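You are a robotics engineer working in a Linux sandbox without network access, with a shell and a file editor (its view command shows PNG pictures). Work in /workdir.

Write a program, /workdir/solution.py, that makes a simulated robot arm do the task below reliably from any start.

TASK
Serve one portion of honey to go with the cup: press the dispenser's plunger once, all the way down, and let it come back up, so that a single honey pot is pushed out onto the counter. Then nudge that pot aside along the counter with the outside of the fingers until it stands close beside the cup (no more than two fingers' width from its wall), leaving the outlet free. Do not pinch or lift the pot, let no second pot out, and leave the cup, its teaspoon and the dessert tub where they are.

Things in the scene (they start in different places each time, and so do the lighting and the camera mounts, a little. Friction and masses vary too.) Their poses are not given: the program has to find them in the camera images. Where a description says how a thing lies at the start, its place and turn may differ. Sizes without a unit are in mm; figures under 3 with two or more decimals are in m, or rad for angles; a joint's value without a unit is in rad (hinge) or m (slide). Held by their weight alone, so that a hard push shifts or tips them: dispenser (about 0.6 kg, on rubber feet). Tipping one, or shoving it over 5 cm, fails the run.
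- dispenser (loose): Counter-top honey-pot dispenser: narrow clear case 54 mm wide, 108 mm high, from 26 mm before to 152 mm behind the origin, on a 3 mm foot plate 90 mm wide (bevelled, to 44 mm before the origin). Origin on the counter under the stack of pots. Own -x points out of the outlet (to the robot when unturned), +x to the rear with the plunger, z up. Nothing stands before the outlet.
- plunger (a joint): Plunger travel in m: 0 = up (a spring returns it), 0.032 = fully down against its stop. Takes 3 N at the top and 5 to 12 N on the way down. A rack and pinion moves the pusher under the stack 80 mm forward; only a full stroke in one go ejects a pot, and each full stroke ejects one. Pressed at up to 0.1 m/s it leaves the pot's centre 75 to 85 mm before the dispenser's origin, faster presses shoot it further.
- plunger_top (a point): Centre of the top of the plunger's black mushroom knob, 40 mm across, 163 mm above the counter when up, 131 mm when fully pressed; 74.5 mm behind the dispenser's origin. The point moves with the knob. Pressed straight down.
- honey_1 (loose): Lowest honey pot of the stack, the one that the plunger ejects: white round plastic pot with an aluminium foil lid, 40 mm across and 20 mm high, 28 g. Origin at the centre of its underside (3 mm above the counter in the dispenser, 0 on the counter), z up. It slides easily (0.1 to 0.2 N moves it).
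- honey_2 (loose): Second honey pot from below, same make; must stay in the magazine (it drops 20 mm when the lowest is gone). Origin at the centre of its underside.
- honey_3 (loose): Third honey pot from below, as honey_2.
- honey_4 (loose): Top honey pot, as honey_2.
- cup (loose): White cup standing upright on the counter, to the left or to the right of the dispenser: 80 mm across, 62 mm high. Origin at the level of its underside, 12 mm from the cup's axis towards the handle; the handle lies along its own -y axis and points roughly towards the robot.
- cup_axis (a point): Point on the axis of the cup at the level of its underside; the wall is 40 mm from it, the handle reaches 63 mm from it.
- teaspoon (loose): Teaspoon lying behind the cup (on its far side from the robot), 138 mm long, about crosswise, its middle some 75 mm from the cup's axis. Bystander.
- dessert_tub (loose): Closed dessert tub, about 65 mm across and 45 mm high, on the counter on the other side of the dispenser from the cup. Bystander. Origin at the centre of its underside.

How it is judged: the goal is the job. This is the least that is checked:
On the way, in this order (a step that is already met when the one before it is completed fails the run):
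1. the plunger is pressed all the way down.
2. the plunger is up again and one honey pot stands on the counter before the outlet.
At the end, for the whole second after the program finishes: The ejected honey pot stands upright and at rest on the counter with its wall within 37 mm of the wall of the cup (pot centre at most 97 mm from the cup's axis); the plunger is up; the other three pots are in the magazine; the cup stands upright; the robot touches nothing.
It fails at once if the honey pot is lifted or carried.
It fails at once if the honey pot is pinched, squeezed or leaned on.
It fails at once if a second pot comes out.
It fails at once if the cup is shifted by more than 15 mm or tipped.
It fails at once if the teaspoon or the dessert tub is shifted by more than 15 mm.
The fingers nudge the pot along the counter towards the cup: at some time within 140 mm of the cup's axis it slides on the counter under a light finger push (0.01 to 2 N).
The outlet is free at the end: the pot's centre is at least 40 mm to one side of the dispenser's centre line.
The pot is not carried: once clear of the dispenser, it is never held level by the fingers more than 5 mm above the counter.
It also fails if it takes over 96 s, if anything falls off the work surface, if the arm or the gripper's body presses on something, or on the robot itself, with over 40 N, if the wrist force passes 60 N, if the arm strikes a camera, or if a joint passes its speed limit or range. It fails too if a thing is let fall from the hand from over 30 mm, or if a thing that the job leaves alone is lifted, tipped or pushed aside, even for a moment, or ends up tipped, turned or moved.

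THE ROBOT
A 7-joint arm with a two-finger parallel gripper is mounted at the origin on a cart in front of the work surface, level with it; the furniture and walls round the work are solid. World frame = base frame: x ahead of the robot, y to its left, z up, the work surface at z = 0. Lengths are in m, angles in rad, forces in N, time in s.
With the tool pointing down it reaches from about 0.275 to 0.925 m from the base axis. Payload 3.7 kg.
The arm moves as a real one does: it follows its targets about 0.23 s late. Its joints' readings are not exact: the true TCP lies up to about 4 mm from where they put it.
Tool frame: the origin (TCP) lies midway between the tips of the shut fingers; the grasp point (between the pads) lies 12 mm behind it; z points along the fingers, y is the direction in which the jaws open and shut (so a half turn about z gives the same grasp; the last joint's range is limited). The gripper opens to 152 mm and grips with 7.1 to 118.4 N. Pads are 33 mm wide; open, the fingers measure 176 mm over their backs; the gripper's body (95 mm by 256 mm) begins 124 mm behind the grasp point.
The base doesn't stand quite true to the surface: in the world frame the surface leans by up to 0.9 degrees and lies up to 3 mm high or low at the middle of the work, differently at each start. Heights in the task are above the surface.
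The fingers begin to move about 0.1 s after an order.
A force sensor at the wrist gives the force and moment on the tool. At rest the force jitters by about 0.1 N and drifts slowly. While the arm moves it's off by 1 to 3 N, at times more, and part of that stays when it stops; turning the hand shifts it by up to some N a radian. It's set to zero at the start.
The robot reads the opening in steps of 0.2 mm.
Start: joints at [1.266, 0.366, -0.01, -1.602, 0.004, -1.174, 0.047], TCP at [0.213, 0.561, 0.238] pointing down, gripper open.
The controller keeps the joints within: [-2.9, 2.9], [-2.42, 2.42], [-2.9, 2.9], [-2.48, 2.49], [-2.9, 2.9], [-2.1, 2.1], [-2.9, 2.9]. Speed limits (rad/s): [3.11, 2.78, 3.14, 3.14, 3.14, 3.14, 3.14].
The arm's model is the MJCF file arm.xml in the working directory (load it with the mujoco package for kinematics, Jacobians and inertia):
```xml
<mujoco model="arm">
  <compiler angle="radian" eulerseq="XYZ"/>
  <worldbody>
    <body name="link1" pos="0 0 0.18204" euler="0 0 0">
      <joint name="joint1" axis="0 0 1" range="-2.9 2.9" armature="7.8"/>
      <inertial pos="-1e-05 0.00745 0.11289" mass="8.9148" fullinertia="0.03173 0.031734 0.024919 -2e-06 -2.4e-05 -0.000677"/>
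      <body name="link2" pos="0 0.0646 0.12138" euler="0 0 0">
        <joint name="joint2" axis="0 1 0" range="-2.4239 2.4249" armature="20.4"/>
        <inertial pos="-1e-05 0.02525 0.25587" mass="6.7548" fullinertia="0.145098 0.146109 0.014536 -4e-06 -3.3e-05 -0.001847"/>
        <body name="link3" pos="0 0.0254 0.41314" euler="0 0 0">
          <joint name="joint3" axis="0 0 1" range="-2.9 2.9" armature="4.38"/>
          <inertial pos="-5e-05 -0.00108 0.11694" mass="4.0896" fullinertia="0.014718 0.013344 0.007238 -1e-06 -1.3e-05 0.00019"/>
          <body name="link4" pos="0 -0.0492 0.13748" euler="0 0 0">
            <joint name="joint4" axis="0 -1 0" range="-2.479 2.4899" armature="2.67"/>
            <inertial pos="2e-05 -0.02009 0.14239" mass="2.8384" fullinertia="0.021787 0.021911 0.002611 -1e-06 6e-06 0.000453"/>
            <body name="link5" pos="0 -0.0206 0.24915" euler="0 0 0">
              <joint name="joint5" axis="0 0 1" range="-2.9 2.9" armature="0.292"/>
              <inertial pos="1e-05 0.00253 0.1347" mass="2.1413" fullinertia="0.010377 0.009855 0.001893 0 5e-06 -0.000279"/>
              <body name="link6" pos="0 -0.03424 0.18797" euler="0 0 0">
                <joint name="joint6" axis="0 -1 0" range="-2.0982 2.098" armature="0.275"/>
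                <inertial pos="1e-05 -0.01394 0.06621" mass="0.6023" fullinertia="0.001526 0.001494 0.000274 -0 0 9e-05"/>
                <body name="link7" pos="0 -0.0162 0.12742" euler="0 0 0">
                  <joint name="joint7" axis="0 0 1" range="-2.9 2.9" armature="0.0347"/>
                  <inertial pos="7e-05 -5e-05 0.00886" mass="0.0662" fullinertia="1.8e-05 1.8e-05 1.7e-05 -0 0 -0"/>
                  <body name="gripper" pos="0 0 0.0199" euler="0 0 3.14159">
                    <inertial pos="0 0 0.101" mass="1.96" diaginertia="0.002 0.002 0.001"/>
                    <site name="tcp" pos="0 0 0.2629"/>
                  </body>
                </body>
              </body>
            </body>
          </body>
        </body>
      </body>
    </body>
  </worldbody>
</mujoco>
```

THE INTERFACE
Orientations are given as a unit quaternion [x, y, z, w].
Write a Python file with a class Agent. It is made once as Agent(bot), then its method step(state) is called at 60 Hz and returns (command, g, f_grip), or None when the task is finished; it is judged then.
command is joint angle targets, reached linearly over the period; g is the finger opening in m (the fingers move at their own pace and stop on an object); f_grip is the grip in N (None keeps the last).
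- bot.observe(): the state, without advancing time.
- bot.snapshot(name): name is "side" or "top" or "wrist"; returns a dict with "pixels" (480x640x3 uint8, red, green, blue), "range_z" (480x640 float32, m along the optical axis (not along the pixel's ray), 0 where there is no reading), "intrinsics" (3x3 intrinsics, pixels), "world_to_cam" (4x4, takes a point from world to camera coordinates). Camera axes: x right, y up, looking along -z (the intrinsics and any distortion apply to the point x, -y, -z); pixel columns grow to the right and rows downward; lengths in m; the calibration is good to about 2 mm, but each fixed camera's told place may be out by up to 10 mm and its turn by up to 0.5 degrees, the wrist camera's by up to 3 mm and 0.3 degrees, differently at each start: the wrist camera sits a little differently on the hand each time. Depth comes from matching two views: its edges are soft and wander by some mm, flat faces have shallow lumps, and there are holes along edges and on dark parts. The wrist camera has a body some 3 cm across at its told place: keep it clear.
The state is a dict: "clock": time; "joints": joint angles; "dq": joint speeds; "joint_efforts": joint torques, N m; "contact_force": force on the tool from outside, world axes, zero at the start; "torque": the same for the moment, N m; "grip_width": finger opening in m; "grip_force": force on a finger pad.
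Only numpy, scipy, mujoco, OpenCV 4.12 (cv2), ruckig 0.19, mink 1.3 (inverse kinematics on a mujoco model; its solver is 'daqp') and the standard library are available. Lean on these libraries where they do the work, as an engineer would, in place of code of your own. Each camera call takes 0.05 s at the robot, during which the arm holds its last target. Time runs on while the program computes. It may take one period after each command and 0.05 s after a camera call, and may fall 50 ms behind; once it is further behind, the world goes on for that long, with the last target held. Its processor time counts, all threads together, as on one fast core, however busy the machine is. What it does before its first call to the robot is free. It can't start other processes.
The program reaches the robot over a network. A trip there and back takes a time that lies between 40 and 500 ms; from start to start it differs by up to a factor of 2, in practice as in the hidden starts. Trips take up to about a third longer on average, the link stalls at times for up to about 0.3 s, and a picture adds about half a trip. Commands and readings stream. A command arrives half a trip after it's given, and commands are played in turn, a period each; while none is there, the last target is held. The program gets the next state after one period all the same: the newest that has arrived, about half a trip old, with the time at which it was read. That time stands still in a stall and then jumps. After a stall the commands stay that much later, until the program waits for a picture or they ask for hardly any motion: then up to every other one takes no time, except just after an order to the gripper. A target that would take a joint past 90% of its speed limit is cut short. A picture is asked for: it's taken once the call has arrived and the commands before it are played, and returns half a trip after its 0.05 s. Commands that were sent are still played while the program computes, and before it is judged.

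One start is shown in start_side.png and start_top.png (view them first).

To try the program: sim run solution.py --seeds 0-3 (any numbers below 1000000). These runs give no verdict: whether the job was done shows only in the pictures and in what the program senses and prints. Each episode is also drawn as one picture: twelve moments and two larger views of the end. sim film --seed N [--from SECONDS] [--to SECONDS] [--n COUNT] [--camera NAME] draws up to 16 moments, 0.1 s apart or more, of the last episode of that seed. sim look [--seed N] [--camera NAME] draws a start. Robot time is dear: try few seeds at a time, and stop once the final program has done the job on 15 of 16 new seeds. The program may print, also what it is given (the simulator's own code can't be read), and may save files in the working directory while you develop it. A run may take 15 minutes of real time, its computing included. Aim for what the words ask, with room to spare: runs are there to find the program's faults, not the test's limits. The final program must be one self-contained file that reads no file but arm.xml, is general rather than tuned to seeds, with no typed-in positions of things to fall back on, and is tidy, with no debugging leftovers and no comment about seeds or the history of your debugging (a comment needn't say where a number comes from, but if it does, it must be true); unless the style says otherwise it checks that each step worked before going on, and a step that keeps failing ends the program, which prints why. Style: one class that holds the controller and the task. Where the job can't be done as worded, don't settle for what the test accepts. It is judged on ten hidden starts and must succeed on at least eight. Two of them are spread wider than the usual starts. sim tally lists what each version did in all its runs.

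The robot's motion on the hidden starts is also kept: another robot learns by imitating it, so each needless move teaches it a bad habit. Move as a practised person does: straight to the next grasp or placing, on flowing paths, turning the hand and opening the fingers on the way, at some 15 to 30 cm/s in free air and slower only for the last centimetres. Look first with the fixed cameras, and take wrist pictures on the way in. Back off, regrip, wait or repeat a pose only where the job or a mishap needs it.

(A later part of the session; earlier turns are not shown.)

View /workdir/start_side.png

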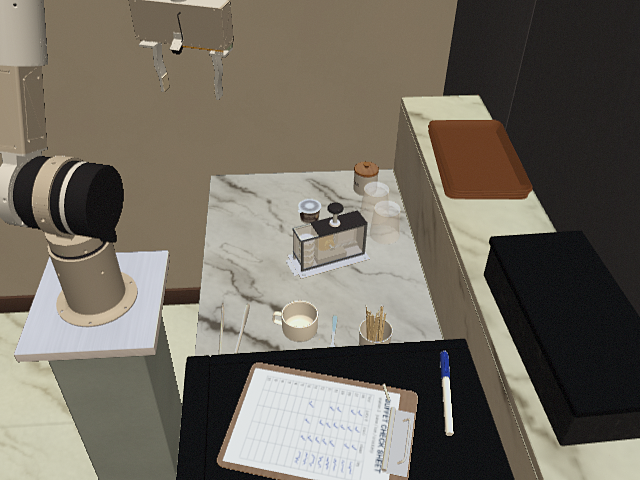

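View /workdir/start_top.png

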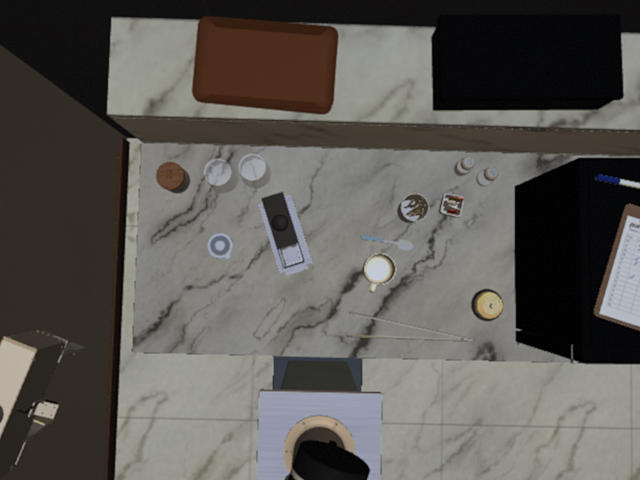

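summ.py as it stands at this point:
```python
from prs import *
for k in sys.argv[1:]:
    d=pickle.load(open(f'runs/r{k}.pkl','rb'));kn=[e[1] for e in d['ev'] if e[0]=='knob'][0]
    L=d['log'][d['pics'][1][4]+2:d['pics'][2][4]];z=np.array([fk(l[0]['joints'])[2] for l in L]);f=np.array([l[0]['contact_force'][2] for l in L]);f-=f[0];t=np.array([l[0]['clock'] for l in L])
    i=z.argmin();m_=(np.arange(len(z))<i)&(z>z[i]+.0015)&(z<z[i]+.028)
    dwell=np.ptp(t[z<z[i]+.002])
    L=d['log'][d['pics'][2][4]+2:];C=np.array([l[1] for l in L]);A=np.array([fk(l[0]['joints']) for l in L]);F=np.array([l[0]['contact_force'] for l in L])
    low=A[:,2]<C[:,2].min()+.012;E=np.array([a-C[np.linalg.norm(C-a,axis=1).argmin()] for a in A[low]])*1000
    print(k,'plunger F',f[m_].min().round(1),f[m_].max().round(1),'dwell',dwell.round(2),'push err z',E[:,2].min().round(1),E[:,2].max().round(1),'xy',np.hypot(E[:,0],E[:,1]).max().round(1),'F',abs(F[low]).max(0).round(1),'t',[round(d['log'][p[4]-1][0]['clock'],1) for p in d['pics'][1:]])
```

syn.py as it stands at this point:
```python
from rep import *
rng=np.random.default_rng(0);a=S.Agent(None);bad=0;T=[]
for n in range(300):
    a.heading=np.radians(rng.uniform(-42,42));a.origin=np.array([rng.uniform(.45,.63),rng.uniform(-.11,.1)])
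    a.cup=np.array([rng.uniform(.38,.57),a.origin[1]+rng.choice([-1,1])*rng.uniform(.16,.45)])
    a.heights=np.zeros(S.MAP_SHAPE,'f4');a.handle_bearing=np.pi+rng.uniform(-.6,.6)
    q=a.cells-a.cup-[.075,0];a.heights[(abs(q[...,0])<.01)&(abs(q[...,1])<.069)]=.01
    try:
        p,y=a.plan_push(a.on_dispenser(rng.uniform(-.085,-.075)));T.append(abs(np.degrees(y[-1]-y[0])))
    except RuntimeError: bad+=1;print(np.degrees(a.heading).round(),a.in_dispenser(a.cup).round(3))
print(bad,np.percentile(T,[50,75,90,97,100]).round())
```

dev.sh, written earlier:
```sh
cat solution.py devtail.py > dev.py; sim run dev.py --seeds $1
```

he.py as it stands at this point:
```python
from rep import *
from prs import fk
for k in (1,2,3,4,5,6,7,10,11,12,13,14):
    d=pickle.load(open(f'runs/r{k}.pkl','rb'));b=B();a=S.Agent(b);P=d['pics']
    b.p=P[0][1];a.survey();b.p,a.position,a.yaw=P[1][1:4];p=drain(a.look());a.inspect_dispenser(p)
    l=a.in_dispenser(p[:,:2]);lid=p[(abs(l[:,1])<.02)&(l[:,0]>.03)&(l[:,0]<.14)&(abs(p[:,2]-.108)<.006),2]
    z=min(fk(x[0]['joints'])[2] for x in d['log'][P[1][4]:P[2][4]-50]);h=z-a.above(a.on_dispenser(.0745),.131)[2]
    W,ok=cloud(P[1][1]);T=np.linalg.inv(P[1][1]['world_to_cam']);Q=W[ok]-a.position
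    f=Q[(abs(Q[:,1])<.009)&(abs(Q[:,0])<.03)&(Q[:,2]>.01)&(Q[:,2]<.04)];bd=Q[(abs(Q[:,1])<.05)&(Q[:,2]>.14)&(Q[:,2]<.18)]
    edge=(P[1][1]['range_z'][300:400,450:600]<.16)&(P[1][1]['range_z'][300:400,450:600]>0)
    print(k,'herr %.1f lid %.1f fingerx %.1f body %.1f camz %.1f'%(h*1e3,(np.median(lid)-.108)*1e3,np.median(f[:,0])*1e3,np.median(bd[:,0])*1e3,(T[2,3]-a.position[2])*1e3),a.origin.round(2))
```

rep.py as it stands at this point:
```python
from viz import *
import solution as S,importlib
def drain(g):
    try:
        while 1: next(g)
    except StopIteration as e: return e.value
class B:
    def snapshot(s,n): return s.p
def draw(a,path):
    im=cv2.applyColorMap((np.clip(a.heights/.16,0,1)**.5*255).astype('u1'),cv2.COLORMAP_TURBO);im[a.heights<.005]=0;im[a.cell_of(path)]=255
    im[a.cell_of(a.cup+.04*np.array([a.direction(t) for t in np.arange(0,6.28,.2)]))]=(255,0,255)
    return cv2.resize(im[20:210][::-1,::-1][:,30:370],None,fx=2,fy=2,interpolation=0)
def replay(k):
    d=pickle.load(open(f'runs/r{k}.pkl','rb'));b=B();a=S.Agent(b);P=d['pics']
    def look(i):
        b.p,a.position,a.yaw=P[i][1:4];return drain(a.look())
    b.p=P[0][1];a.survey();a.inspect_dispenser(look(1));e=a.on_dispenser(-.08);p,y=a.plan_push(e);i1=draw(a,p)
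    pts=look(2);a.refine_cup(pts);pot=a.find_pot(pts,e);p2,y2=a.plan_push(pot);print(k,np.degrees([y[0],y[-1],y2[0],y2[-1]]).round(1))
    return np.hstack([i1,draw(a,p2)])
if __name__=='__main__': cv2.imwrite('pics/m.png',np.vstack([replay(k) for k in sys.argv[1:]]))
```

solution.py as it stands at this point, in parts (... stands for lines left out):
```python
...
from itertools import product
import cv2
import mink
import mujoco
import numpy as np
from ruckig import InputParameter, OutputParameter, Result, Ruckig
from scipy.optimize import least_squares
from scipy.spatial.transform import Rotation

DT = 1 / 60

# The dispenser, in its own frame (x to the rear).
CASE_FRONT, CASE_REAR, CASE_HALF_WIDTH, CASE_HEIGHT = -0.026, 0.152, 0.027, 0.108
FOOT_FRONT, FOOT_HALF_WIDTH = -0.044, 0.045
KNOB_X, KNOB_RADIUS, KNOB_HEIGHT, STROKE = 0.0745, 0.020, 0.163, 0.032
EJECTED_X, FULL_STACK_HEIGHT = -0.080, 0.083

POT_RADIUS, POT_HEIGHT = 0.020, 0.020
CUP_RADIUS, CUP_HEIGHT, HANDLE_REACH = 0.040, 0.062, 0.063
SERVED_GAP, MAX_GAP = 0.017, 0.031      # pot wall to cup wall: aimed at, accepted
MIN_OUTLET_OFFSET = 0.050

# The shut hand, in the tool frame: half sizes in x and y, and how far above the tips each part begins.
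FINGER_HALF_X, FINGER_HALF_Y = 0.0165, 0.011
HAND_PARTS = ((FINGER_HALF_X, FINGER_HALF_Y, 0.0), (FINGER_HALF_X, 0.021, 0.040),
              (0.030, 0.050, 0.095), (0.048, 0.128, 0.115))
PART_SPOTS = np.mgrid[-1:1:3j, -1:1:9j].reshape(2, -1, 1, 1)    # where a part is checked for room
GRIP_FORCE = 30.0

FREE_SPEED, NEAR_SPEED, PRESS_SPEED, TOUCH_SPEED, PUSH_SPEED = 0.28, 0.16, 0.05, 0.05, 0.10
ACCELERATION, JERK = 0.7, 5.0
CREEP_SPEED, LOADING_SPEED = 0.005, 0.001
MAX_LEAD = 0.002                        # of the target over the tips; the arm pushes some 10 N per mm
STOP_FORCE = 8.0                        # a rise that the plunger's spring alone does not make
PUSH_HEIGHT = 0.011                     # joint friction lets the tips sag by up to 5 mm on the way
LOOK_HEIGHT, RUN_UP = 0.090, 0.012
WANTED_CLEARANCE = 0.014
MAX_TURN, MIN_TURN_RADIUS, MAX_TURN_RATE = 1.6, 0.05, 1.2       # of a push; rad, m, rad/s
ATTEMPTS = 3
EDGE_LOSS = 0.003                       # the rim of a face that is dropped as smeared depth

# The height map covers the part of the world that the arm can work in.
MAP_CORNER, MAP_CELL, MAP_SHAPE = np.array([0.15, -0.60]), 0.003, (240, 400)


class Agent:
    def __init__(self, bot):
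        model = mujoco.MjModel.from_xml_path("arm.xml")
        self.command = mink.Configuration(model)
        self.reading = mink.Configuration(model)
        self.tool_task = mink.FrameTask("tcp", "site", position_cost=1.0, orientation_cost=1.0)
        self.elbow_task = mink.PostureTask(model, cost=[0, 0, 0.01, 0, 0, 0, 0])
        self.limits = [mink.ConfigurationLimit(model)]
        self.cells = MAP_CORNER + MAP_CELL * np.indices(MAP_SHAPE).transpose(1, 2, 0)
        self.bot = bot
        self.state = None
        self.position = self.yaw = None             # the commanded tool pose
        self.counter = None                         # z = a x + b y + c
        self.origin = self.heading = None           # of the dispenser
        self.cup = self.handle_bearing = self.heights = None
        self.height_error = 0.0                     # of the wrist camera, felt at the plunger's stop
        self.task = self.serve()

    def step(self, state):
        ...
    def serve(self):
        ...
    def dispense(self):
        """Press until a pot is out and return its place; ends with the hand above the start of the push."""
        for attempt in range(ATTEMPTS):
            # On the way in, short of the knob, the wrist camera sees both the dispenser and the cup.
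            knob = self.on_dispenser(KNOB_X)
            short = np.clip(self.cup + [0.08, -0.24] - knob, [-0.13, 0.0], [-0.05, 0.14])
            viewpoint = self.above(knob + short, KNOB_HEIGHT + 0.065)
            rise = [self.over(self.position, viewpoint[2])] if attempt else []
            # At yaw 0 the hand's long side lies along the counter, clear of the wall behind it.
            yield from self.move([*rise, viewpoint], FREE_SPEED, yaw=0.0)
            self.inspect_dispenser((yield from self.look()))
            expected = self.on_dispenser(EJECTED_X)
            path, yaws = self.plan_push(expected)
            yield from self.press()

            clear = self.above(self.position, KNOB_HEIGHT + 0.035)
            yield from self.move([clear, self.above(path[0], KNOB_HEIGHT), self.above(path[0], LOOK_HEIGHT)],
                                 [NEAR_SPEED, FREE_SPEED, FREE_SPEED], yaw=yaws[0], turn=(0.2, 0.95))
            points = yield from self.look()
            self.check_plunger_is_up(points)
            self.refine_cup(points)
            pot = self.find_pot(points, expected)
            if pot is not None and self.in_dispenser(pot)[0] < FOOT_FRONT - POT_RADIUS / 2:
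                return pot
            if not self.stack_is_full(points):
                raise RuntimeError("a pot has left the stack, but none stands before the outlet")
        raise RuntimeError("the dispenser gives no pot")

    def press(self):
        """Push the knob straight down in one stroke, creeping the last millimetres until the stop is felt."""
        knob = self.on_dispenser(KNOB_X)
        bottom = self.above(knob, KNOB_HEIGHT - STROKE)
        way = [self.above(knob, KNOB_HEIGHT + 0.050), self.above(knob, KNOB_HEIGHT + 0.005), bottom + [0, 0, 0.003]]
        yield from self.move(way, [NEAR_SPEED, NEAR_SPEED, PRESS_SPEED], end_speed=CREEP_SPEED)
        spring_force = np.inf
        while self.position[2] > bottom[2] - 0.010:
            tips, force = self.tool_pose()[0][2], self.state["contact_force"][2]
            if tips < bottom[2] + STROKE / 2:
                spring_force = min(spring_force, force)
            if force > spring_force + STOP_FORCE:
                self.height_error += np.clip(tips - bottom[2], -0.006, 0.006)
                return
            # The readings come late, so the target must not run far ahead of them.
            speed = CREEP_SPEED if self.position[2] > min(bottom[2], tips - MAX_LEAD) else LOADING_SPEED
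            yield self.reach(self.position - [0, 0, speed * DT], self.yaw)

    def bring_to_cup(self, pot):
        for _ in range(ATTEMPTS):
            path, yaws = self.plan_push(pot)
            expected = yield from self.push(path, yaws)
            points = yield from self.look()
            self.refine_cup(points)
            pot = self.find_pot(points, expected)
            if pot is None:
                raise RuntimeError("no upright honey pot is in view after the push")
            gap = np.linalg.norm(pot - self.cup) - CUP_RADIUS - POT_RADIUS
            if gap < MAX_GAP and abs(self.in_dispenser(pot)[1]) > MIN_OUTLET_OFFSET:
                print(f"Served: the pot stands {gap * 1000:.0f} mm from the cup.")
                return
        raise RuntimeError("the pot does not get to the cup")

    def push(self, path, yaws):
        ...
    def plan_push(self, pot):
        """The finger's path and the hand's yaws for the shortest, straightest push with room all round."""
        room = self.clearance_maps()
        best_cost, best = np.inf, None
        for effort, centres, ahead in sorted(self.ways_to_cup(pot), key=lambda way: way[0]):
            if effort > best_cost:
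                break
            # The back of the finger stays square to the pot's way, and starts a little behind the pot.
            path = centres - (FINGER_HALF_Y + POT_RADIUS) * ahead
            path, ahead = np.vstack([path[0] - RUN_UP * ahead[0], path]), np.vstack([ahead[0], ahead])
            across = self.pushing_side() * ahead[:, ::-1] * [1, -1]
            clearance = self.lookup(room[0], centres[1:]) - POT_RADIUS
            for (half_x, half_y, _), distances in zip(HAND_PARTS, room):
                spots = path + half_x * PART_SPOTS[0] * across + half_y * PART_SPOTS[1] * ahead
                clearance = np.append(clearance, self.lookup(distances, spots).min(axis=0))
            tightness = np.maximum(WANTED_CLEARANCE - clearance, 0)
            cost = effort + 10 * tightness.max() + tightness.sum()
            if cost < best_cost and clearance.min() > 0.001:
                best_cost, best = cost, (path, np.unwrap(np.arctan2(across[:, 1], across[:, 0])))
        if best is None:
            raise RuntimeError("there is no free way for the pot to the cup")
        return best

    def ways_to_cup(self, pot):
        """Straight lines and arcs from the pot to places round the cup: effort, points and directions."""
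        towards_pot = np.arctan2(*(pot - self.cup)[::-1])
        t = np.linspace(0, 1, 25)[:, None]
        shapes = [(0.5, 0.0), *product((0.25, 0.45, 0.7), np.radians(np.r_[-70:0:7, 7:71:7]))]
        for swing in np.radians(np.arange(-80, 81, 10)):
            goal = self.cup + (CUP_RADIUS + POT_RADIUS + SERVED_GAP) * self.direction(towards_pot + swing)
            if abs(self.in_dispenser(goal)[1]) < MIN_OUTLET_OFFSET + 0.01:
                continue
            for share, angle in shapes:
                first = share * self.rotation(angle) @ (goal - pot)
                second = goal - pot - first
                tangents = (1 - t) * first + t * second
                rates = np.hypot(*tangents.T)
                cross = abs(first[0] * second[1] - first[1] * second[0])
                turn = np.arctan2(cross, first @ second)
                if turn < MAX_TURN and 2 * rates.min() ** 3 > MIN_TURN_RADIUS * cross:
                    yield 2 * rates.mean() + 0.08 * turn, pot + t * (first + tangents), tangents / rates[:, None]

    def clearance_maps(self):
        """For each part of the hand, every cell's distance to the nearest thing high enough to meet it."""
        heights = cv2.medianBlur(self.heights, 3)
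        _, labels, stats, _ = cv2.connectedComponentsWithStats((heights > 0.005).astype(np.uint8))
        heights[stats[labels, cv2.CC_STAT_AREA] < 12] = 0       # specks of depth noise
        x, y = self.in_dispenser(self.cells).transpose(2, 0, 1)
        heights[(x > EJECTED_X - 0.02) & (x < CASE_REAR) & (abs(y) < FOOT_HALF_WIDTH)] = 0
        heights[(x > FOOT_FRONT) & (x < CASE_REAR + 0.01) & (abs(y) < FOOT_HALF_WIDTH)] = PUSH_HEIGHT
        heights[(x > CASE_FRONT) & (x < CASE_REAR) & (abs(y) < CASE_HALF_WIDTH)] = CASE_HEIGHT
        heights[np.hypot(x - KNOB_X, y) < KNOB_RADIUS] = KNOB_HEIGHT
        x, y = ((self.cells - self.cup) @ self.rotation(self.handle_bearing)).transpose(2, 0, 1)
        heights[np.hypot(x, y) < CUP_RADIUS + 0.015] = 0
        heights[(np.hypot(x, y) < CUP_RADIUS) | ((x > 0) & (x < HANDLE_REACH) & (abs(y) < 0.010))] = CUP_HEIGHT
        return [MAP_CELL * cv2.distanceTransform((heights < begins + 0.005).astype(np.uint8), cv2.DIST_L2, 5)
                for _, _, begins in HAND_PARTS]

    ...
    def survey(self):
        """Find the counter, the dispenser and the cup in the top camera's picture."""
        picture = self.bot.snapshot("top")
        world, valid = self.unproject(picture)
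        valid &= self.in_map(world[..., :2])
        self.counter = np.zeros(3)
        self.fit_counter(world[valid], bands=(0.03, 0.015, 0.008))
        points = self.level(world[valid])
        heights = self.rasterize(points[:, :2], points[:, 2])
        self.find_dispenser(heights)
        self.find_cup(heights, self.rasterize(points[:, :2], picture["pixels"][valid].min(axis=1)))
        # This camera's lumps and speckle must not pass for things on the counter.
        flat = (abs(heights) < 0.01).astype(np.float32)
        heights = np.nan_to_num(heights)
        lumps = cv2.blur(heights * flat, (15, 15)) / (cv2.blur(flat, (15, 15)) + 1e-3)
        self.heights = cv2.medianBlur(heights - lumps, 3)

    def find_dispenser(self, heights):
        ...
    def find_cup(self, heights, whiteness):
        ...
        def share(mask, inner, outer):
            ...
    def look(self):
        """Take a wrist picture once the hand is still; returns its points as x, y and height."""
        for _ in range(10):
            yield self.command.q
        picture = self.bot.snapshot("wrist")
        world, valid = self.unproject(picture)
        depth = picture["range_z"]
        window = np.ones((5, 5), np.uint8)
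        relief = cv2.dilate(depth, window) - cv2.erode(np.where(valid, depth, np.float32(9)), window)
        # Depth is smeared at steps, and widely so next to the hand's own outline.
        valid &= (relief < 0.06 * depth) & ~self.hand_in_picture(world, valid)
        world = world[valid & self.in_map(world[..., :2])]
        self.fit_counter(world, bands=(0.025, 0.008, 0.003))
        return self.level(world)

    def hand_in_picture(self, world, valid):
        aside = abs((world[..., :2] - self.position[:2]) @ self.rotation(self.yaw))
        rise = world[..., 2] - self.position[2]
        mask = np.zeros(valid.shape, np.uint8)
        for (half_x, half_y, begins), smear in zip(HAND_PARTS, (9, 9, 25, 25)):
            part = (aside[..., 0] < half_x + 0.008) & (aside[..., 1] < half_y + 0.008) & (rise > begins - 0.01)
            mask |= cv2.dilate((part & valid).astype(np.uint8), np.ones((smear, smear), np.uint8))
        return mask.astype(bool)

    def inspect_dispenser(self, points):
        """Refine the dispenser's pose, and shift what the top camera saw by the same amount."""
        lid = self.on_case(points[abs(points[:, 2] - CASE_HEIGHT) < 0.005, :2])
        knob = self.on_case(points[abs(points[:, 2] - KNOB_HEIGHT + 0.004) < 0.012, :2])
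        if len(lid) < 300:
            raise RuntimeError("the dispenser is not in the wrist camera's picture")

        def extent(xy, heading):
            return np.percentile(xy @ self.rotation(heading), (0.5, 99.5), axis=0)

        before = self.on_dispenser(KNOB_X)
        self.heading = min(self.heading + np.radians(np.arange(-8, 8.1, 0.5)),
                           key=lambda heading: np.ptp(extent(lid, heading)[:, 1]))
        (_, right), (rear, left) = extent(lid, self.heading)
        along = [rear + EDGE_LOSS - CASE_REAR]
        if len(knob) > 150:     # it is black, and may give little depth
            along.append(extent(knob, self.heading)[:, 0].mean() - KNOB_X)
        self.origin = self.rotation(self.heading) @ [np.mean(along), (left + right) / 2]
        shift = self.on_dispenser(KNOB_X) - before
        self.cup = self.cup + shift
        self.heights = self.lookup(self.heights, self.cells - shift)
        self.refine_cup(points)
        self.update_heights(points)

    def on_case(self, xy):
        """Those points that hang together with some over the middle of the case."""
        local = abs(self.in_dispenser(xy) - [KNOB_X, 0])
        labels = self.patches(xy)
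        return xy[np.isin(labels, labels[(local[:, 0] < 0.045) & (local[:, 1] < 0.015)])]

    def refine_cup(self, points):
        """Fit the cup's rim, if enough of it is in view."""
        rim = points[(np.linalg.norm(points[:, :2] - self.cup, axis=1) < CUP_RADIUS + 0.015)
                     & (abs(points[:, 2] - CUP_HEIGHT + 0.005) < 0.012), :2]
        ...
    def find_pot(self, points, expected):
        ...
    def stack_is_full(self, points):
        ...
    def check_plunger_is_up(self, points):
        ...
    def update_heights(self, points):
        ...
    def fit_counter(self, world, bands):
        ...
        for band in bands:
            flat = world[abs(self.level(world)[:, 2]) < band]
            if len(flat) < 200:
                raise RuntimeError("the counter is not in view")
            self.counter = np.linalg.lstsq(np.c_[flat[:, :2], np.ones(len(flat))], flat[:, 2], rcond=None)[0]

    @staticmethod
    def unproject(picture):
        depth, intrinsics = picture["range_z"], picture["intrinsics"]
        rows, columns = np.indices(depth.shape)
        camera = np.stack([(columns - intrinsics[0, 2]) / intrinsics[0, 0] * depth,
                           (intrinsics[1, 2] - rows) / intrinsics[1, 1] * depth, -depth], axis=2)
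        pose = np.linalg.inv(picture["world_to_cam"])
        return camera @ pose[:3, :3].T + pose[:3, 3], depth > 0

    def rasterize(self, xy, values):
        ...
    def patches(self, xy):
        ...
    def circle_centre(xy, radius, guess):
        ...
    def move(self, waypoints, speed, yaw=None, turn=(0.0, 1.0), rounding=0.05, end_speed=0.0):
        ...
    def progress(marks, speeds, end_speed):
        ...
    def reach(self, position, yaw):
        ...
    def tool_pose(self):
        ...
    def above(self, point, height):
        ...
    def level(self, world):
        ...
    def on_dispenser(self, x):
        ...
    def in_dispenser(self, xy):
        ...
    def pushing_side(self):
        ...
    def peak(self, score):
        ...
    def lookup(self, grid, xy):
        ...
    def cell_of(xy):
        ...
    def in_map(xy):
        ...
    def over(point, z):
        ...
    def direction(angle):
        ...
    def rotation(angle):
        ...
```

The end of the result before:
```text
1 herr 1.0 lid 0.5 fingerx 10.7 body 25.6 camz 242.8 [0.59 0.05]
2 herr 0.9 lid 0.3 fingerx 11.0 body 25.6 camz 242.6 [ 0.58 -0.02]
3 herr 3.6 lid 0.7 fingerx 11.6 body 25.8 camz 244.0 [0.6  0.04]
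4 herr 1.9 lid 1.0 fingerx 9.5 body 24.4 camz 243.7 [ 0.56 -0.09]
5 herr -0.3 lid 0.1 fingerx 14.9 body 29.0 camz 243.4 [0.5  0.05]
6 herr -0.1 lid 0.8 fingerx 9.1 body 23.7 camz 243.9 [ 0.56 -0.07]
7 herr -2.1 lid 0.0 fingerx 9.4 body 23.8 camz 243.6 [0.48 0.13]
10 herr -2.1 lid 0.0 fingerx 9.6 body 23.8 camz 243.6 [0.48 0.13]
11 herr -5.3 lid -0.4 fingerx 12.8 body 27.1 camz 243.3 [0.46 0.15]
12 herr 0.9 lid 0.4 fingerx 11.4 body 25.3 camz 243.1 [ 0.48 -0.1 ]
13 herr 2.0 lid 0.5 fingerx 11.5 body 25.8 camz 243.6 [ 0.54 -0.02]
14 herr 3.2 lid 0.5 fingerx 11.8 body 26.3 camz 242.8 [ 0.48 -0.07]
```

```bash
cd /workdir; python - <<'E'
s=open('solution.py').read()
def rep(a,b):
    global s
    assert a in s,a; s=s.replace(a,b)
rep('''        """Take a wrist picture once the hand is still; returns its points as x, y and height."""
        for _ in range(10):
            yield self.command.q
        picture = self.bot.snapshot("wrist")
        world, valid = self.unproject(picture)
''','''        """Take a wrist picture once the arm has caught up with its target."""
        for _ in range(13):
            yield self.command.q
        return self.bot.snapshot("wrist")

    def points_in(self, picture):
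        """A wrist picture's points as x, y and height, without the hand's own."""
        world, valid = self.unproject(picture, self.depth_scale)
''')
rep("points = yield from self.look()","points = self.points_in((yield from self.look()))")
rep('''    def inspect_dispenser(self, points):
        """Refine the dispenser's pose, and shift what the top camera saw by the same amount."""
        lid = self.on_case(points[abs(points[:, 2] - CASE_HEIGHT) < 0.005, :2])
        knob = self.on_case(points[abs(points[:, 2] - KNOB_HEIGHT + 0.004) < 0.012, :2])
        if len(lid) < 300:
            raise RuntimeError("the dispenser is not in the wrist camera's picture")

        def extent(xy, heading):
            return np.percentile(xy @ self.rotation(heading), (0.5, 99.5), axis=0)
''','''    def inspect_dispenser(self, picture):
        """Refine the dispenser's pose, and shift what the top camera saw by the same amount."""
        lid = self.on_case(self.points_in(picture), CASE_HEIGHT, 0.005)
        if len(lid) < 300:
            raise RuntimeError("the dispenser is not in the wrist camera's picture")
        # The case's known height is the yardstick for this camera's depth.
        self.depth_scale *= np.clip(CASE_HEIGHT / np.median(lid[:, 2]), 0.99, 1.01)
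        points = self.points_in(picture)
        lid = self.on_case(points, CASE_HEIGHT, 0.005)
        knob = self.on_case(points, KNOB_HEIGHT - 0.004, 0.012)

        def extent(part, heading):
            return np.percentile(part[:, :2] @ self.rotation(heading), (0.5, 99.5), axis=0)
''')
rep('''    def on_case(self, xy):
        """Those points that hang together with some over the middle of the case."""
        local = abs(self.in_dispenser(xy) - [KNOB_X, 0])
        labels = self.patches(xy)
        return xy[np.isin(''','''    def on_case(self, points, height, tolerance):
        """The points at this height that hang together with some over the middle of the case."""
        points = points[abs(points[:, 2] - height) < tolerance]
        local = abs(self.in_dispenser(points[:, :2]) - [KNOB_X, 0])
        labels = self.patches(points[:, :2])
        return points[np.isin(''')
rep('''    def unproject(picture):
        depth, intrinsics = picture["range_z"], picture["intrinsics"]''','''    def unproject(picture, depth_scale=1.0):
        depth, intrinsics = depth_scale * picture["range_z"], picture["intrinsics"]''')
rep("        self.height_error = 0.0                     # of the wrist camera, felt at the plunger's stop\n","        self.depth_scale = 1.0                      # of the wrist camera\n        self.height_error = 0.0                     # of the wrist camera, felt at the plunger's stop\n")
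rep("bottom[2] - 0.010","bottom[2] - 0.012")
rep('''                    yield 2 * rates.mean() + 0.08 * turn, pot + t * (first + tangents), tangents / rates[:, None]
''','''                    ahead = tangents + TURN_LEAD / (2 * rates[:, None]) * (second - first)
                    ahead /= np.hypot(*ahead.T)[:, None]
                    yield 2 * rates.mean() + 0.08 * turn, pot + t * (first + tangents), ahead
''')
rep('''effort, points and directions."""''','''effort, points, push directions."""''')
rep("# The back of the finger stays square to the pot's way, and starts","# The back of the finger stays square to the push, and starts")
rep("ATTEMPTS = 3\n","TURN_LEAD = 0.011                       # pushing as for this far ahead keeps the pot centred in a turn\nATTEMPTS = 3\n")
open('solution.py','w').write(s)
s=open('he.py').read()
s=s.replace("p=drain(a.look());a.inspect_dispenser(p)","a.inspect_dispenser(P[1][1]);p=a.points_in(P[1][1])").replace("a.origin.round(2))","a.depth_scale.round(4),end=' ');a.position,a.yaw=P[2][2:4];p=a.points_in(P[2][1]);print('lid2 %.1f'%(1e3*np.median(a.on_case(p,.108,.005)[:,2])-108))")
open('he.py','w').write(s)
s=open('rep.py').read()
s=s.replace("return drain(a.look())","return a.points_in(b.p)").replace("a.inspect_dispenser(look(1))","look(1);a.inspect_dispenser(b.p)")
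open('rep.py','w').write(s)
E
python he.py; for s in 8 35 15 14; do sh dev.sh $s; done 2>&1 | grep -v "^1 run\|printed"
```

```text
1 herr -1.1 lid 0.0 fingerx 10.7 body 25.6 camz 242.8 0.9953 lid2 0.4
2 herr -0.3 lid 0.0 fingerx 11.0 body 25.6 camz 242.6 0.9974 lid2 0.4
3 herr 1.0 lid 0.1 fingerx 11.6 body 25.8 camz 244.0 0.9946 lid2 0.4
4 herr -1.5 lid 0.2 fingerx 9.5 body 24.4 camz 243.7 0.9927 lid2 0.4
5 herr -0.6 lid 0.1 fingerx 14.9 body 29.0 camz 243.4 0.9994 lid2 0.3
6 herr -2.8 lid 0.2 fingerx 9.1 body 23.7 camz 243.9 0.9941 lid2 0.4
7 herr -1.8 lid 0.1 fingerx 9.4 body 23.8 camz 243.6 1.0005 lid2 0.3
10 herr -1.8 lid 0.1 fingerx 9.6 body 23.8 camz 243.6 1.0006 lid2 0.3
11 herr -3.2 lid 0.1 fingerx 12.8 body 27.1 camz 243.3 1.0044 lid2 0.4
12 herr -0.4 lid 0.1 fingerx 11.4 body 25.3 camz 243.1 0.9972 lid2 0.3
13 herr 0.3 lid 0.1 fingerx 11.5 body 25.8 camz 243.6 0.9965 lid2 0.4
14 herr 1.1 lid 0.1 fingerx 11.8 body 26.3 camz 242.8 0.9957 lid2 0.4
seed 8: ran (17.02 s, 0.63 s of it while the program computed)
  peaks (forces smoothed over 0.04 s; joint_speed as a share of its limit): {'wrist_N': 23.54, 'joint_speed': 0.43}
    cup moved [4.4 0.5]
    disp [0.481 0.132] 30.0 shift [ 0.002 -0.004] cup [0.531 0.335] [0.145 0.151]
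    yaws [ 37.2 -46.1]
    herr -1.4 stack 0.064 knob 3374 0.164
    cup moved [0. 0.]
    pot [-0.0798 -0.002 ] err [ 0.2 -2. ]
    yaws [ 31.  -55.4]
    cup moved [-2.4  2. ]
    pot [0.0887 0.2103] err [-2.2  4. ]
    Served: the pot stands 19 mm from the cup.
    dump 15
seed 8 drawn, picture: /workdir/pics/film_19_8.png
seed 35: ran (17.07 s, 0.47 s of it while the program computed)
  peaks (forces smoothed over 0.04 s; joint_speed as a share of its limit): {'wrist_N': 23.21, 'joint_speed': 0.3}
    cup moved [  6.6 -10.2]
    disp [ 0.478 -0.069] 22.5 shift [-0.001  0.002] cup [0.444 0.254] [0.092 0.311]
    yaws [ 20.3 -15.2]
    herr 1.4 stack 0.064 knob 2856 0.164
    cup moved [0. 0.]
    pot [-0.0794 -0.0015] err [ 0.6 -1.5]
    yaws [ 20.4 -15. ]
    cup moved [-1.5  1.1]
    pot [0.0235 0.2706] err [-2.7 -0.6]
    Served: the pot stands 20 mm from the cup.
    dump 16
seed 35 drawn, picture: /workdir/pics/film_20_35.png
seed 15: ran (17.68 s, 0.68 s of it while the program computed)
  peaks (forces smoothed over 0.04 s; joint_speed as a share of its limit): {'wrist_N': 21.02, 'joint_speed': 0.3}
    cup moved [ 8.8 -3.4]
    disp [ 0.55  -0.017] -41.5 shift [-0.002 -0.004] cup [0.446 0.279] [-0.274  0.154]
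    yaws [-24.7  46.7]
    herr -2.4 stack 0.064 knob 3929 0.163
    cup moved [0. 0.]
    pot [-0.077   0.0009] err [3.  0.9]
    yaws [-24.1  47.3]
    cup moved [-1.   0.3]
    pot [-0.2027  0.1353] err [-2.2  5. ]
    Served: the pot stands 14 mm from the cup.
    dump 17
seed 15 drawn, picture: /workdir/pics/film_21_15.png
seed 14: ran (16.65 s, 0.42 s of it while the program computed)
  peaks (forces smoothed over 0.04 s; joint_speed as a share of its limit): {'wrist_N': 23.08, 'joint_speed': 0.36}
    cup moved [9.2 2.8]
    disp [0.524 0.046] 28.5 shift [ 0.001 -0.017] cup [0.421 0.211] [-0.012  0.194]
    yaws [27.9 27.9]
    herr -1.7 stack 0.064 knob 3023 0.163
    cup moved [ 1.7 -2.7]
    pot [-0.0778 -0.0018] err [ 2.2 -1.8]
    yaws [28.6 28.6]
    cup moved [-1.3  1.5]
    pot [-0.076   0.1497] err [ 2.  -1.6]
    Served: the pot stands 17 mm from the cup.
    dump 18
seed 14 drawn, picture: /workdir/pics/film_22_14.png
```

View /workdir/pics/film_21_15.png

```bash
cd /workdir; python summ.py 15 16 17 18; sim film --seed 8 --from 11 --to 16.5 --n 12 --camera wrist; sim film --seed 15 --from 11 --to 17 --n 12 --camera wrist
```

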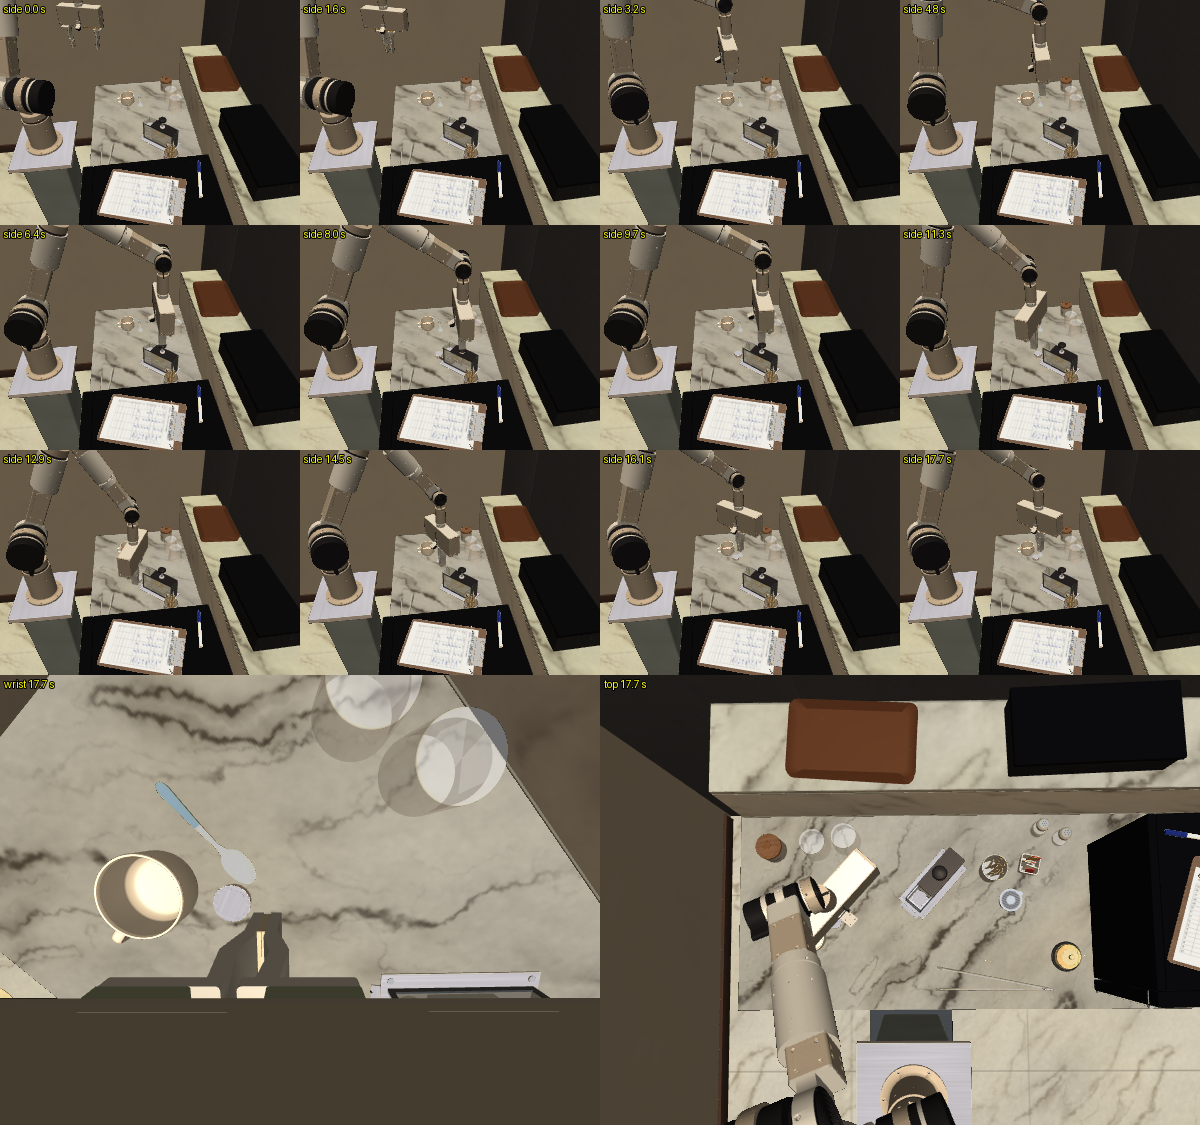

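```text
15 plunger F -1.6 23.8 dwell 0.0 push err z -2.6 2.3 xy 4.4 F [1.8 4.2 3.5] t [3.0, 9.1, 15.2]
16 plunger F -1.8 4.3 dwell 2.28 push err z -3.1 1.6 xy 5.9 F [1.9 1.5 2. ] t [3.5, 9.1, 15.0]
17 plunger F 2.9 4.5 dwell 1.17 push err z -1.5 3.5 xy 3.8 F [2.2 2.3 1.9] t [3.5, 10.5, 15.7]
18 plunger F 2.7 4.1 dwell 1.56 push err z -3.3 4.2 xy 6.8 F [1.8 2.4 2.8] t [3.3, 10.1, 14.6]
picture: /workdir/pics/part_2_8.png
picture: /workdir/pics/part_3_15.png
```

```bash
cd /workdir; cat > lo.py <<'E'
from rep import *
ims=[]
for k in (17,15,16,18,11,6):
    d=pickle.load(open(f'runs/r{k}.pkl','rb'));b=B();a=S.Agent(b);P=d['pics']
    b.p=P[0][1];a.survey();a.heights-=.0025;a.position,a.yaw=P[1][2:4];a.inspect_dispenser(P[1][1]);a.position,a.yaw=P[2][2:4];a.find_pot(a.points_in(P[2][1]),a.on_dispenser(-.08))
    h=cv2.medianBlur(a.heights,3);im=np.zeros(h.shape+(3,),'u1');im[h>.0015]=(90,0,0);im[h>.0025]=(0,255,255);im[h>.005]=(0,0,200)
    im[a.cell_of([e[1] for e in d['ev'] if e[0]=='path'][1][0])]=255
    ims.append(cv2.resize(im[20:210][::-1,::-1][:,30:370],None,fx=2,fy=2,interpolation=0))
cv2.imwrite('pics/m.png',np.vstack([np.hstack(ims[i:i+2]) for i in(0,2,4)]))
E
python lo.py
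```

View /workdir/pics/m.png

View /workdir/pics/part_2_8.png

View /workdir/pics/part_3_15.png

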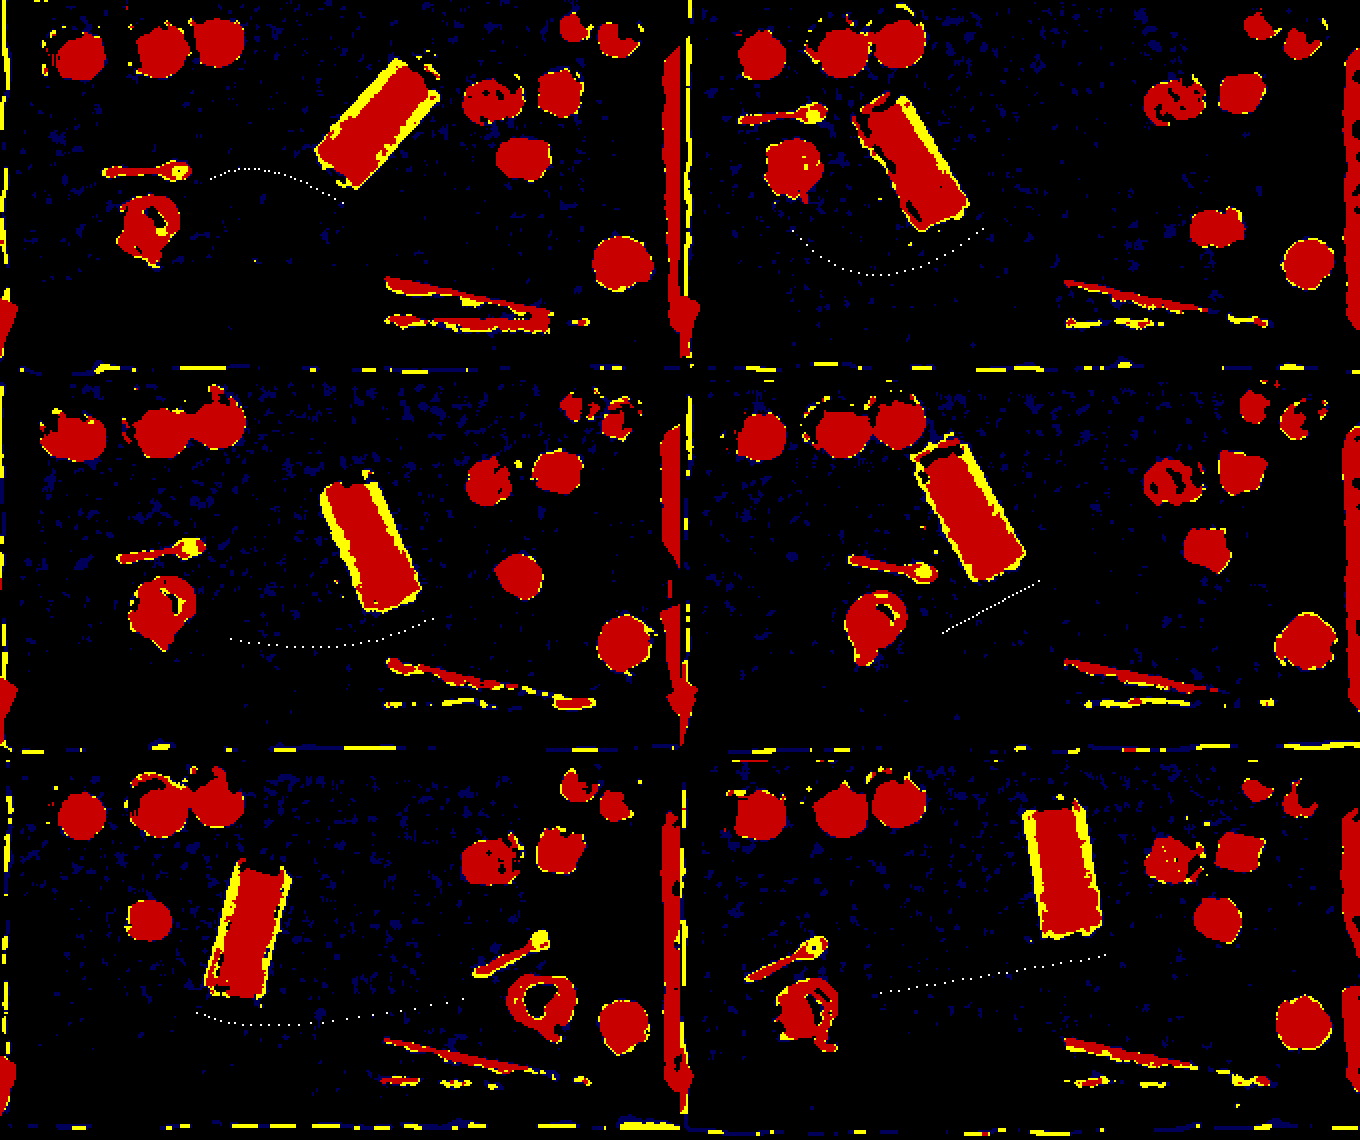

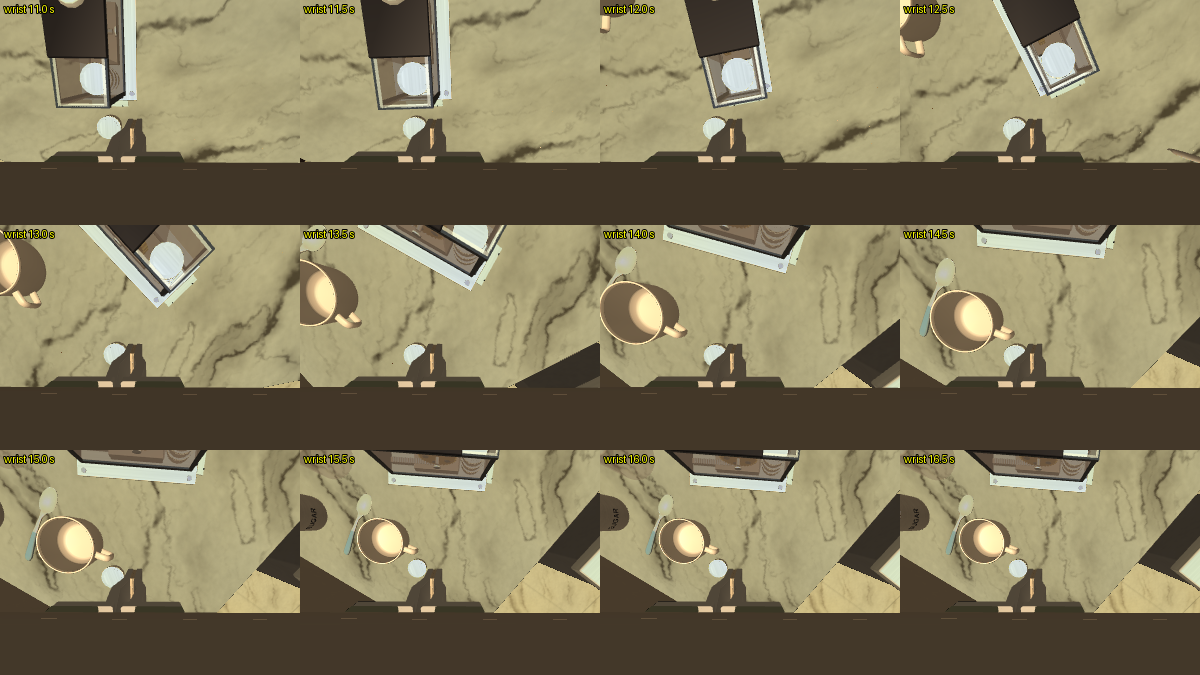

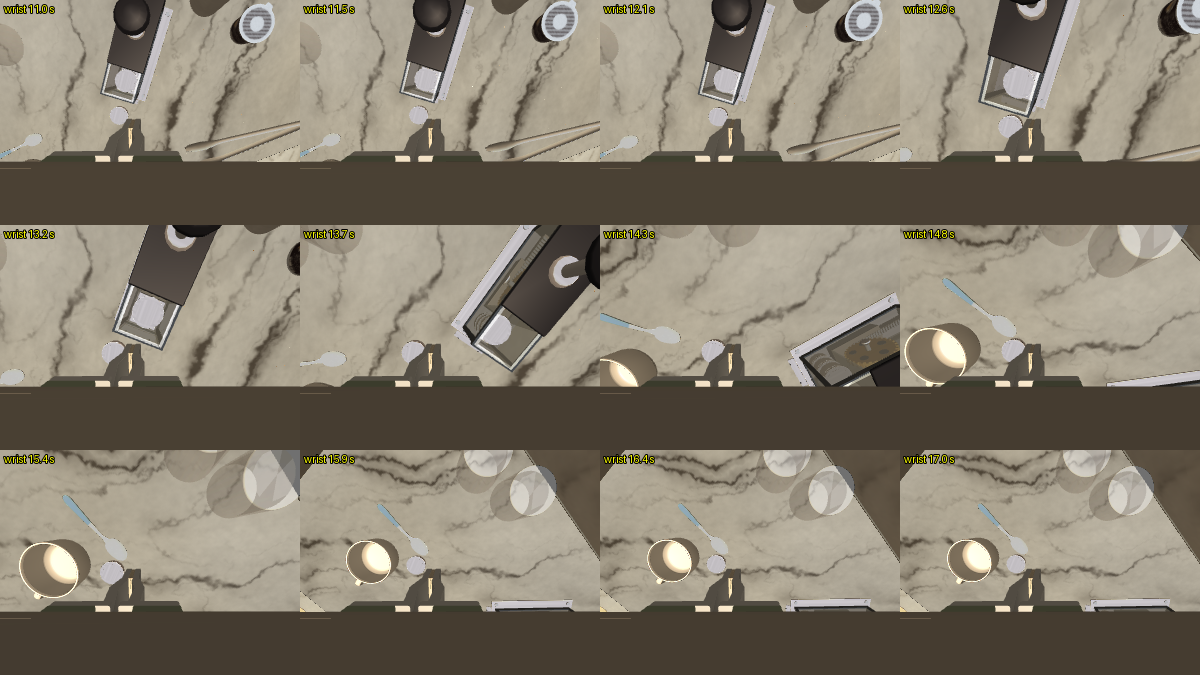

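```bash
cd /workdir; python - <<'E'
s=open('solution.py').read()
def rep(a,b):
    global s
    assert a in s,a; s=s.replace(a,b)
rep('''HAND_PARTS = ((FINGER_HALF_X, FINGER_HALF_Y, 0.0), (FINGER_HALF_X, 0.021, 0.040),
              (0.030, 0.050, 0.095), (0.048, 0.128, 0.115))''','''HAND_PARTS = ((FINGER_HALF_X, FINGER_HALF_Y, 0.0), (FINGER_HALF_X, 0.021, 0.040), (0.048, 0.128, 0.120))''')
rep("(9, 9, 25, 25)","(9, 9, 25)")
rep("room = self.clearance_maps()","pot_room, *hand_room = self.clearance_maps()")
rep("self.lookup(room[0], centres[1:])","self.lookup(pot_room, centres[1:])")
rep("zip(HAND_PARTS, room)","zip(HAND_PARTS, hand_room)")
rep('''"""For each part of the hand, every cell's distance to the nearest thing high enough to meet it."""''','''"""For the pot and each part of the hand, the distance to the nearest thing high enough to meet it."""''')
rep("(heights > 0.005).astype","(heights > LOWEST_OBSTACLE).astype")
rep("(abs(y) < FOOT_HALF_WIDTH)] = PUSH_HEIGHT","(abs(y) < FOOT_HALF_WIDTH)] = FOOT_HEIGHT")
rep("FOOT_FRONT, FOOT_HALF_WIDTH = -0.044, 0.045","FOOT_FRONT, FOOT_HALF_WIDTH, FOOT_HEIGHT = -0.044, 0.045, 0.003")
rep('''        return [MAP_CELL * cv2.distanceTransform((heights < begins + 0.005).astype(np.uint8), cv2.DIST_L2, 5)
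                for _, _, begins in HAND_PARTS]''','''        levels = [LOWEST_OBSTACLE, *(begins + PUSH_HEIGHT / 2 for _, _, begins in HAND_PARTS)]
        return [MAP_CELL * cv2.distanceTransform((heights < level).astype(np.uint8), cv2.DIST_L2, 5)
                for level in levels]''')
rep("WANTED_CLEARANCE = 0.014","WANTED_CLEARANCE, LOWEST_OBSTACLE = 0.014, 0.0028")
rep("cv2.medianBlur(heights - lumps, 3)","cv2.medianBlur(heights - lumps, 3) - 0.002")
rep("heights[(x > EJECTED_X - 0.02) & (x < CASE_REAR) & (abs(y) < FOOT_HALF_WIDTH)] = 0","heights[(x > EJECTED_X - 0.02) & (x < CASE_REAR) & (abs(y) < FOOT_HALF_WIDTH + 0.005)] = 0")
rep("        x, y = self.in_dispenser(self.cells).transpose(2, 0, 1)\n","        # The dispenser and the cup are drawn in from their known shapes, in place of their smeared depth.\n        x, y = self.in_dispenser(self.cells).transpose(2, 0, 1)\n")
rep("bottom + [0, 0, 0.003]]","bottom + [0, 0, 0.002]]")
open('solution.py','w').write(s)
s=open('lo.py').read()
s=s.replace("a.heights-=.0025;","").replace(";a.find_pot(",";pot=a.find_pot(").replace("im[a.cell_of([e[1] for e in d['ev'] if e[0]=='path'][1][0])]=255","""p,y=a.plan_push(pot);im[a.cell_of(p)]=255;c=p[1:]+.031*a.pushing_side()*np.c_[-np.sin(y),np.cos(y)][1:];im[a.cell_of(c)]=(0,255,0)
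    print(k,np.degrees(y[[0,-1]]).round(),'pot clearance',(a.lookup(a.clearance_maps()[0],c)-.02).min().round(4))""")
open('lo.py','w').write(s)
E
python lo.py; python syn.py
```

View /workdir/pics/m.png

```text
17 [-12.  23.] pot clearance 0.0136
15 [ 31. -55.] pot clearance 0.0136
16 [ 20. -15.] pot clearance 0.013
18 [28. 28.] pot clearance 0.0148
11 [-13.  11.] pot clearance 0.0088
6 [9. 9.] pot clearance 0.0148
35.0 [-0.254 -0.045]
27.0 [-0.188 -0.09 ]
-28.0 [-0.295  0.089]
-26.0 [-0.301  0.057]
33.0 [-0.222 -0.063]
-40.0 [-0.28   0.083]
6 [ 0. 35. 60. 72. 86.]
```

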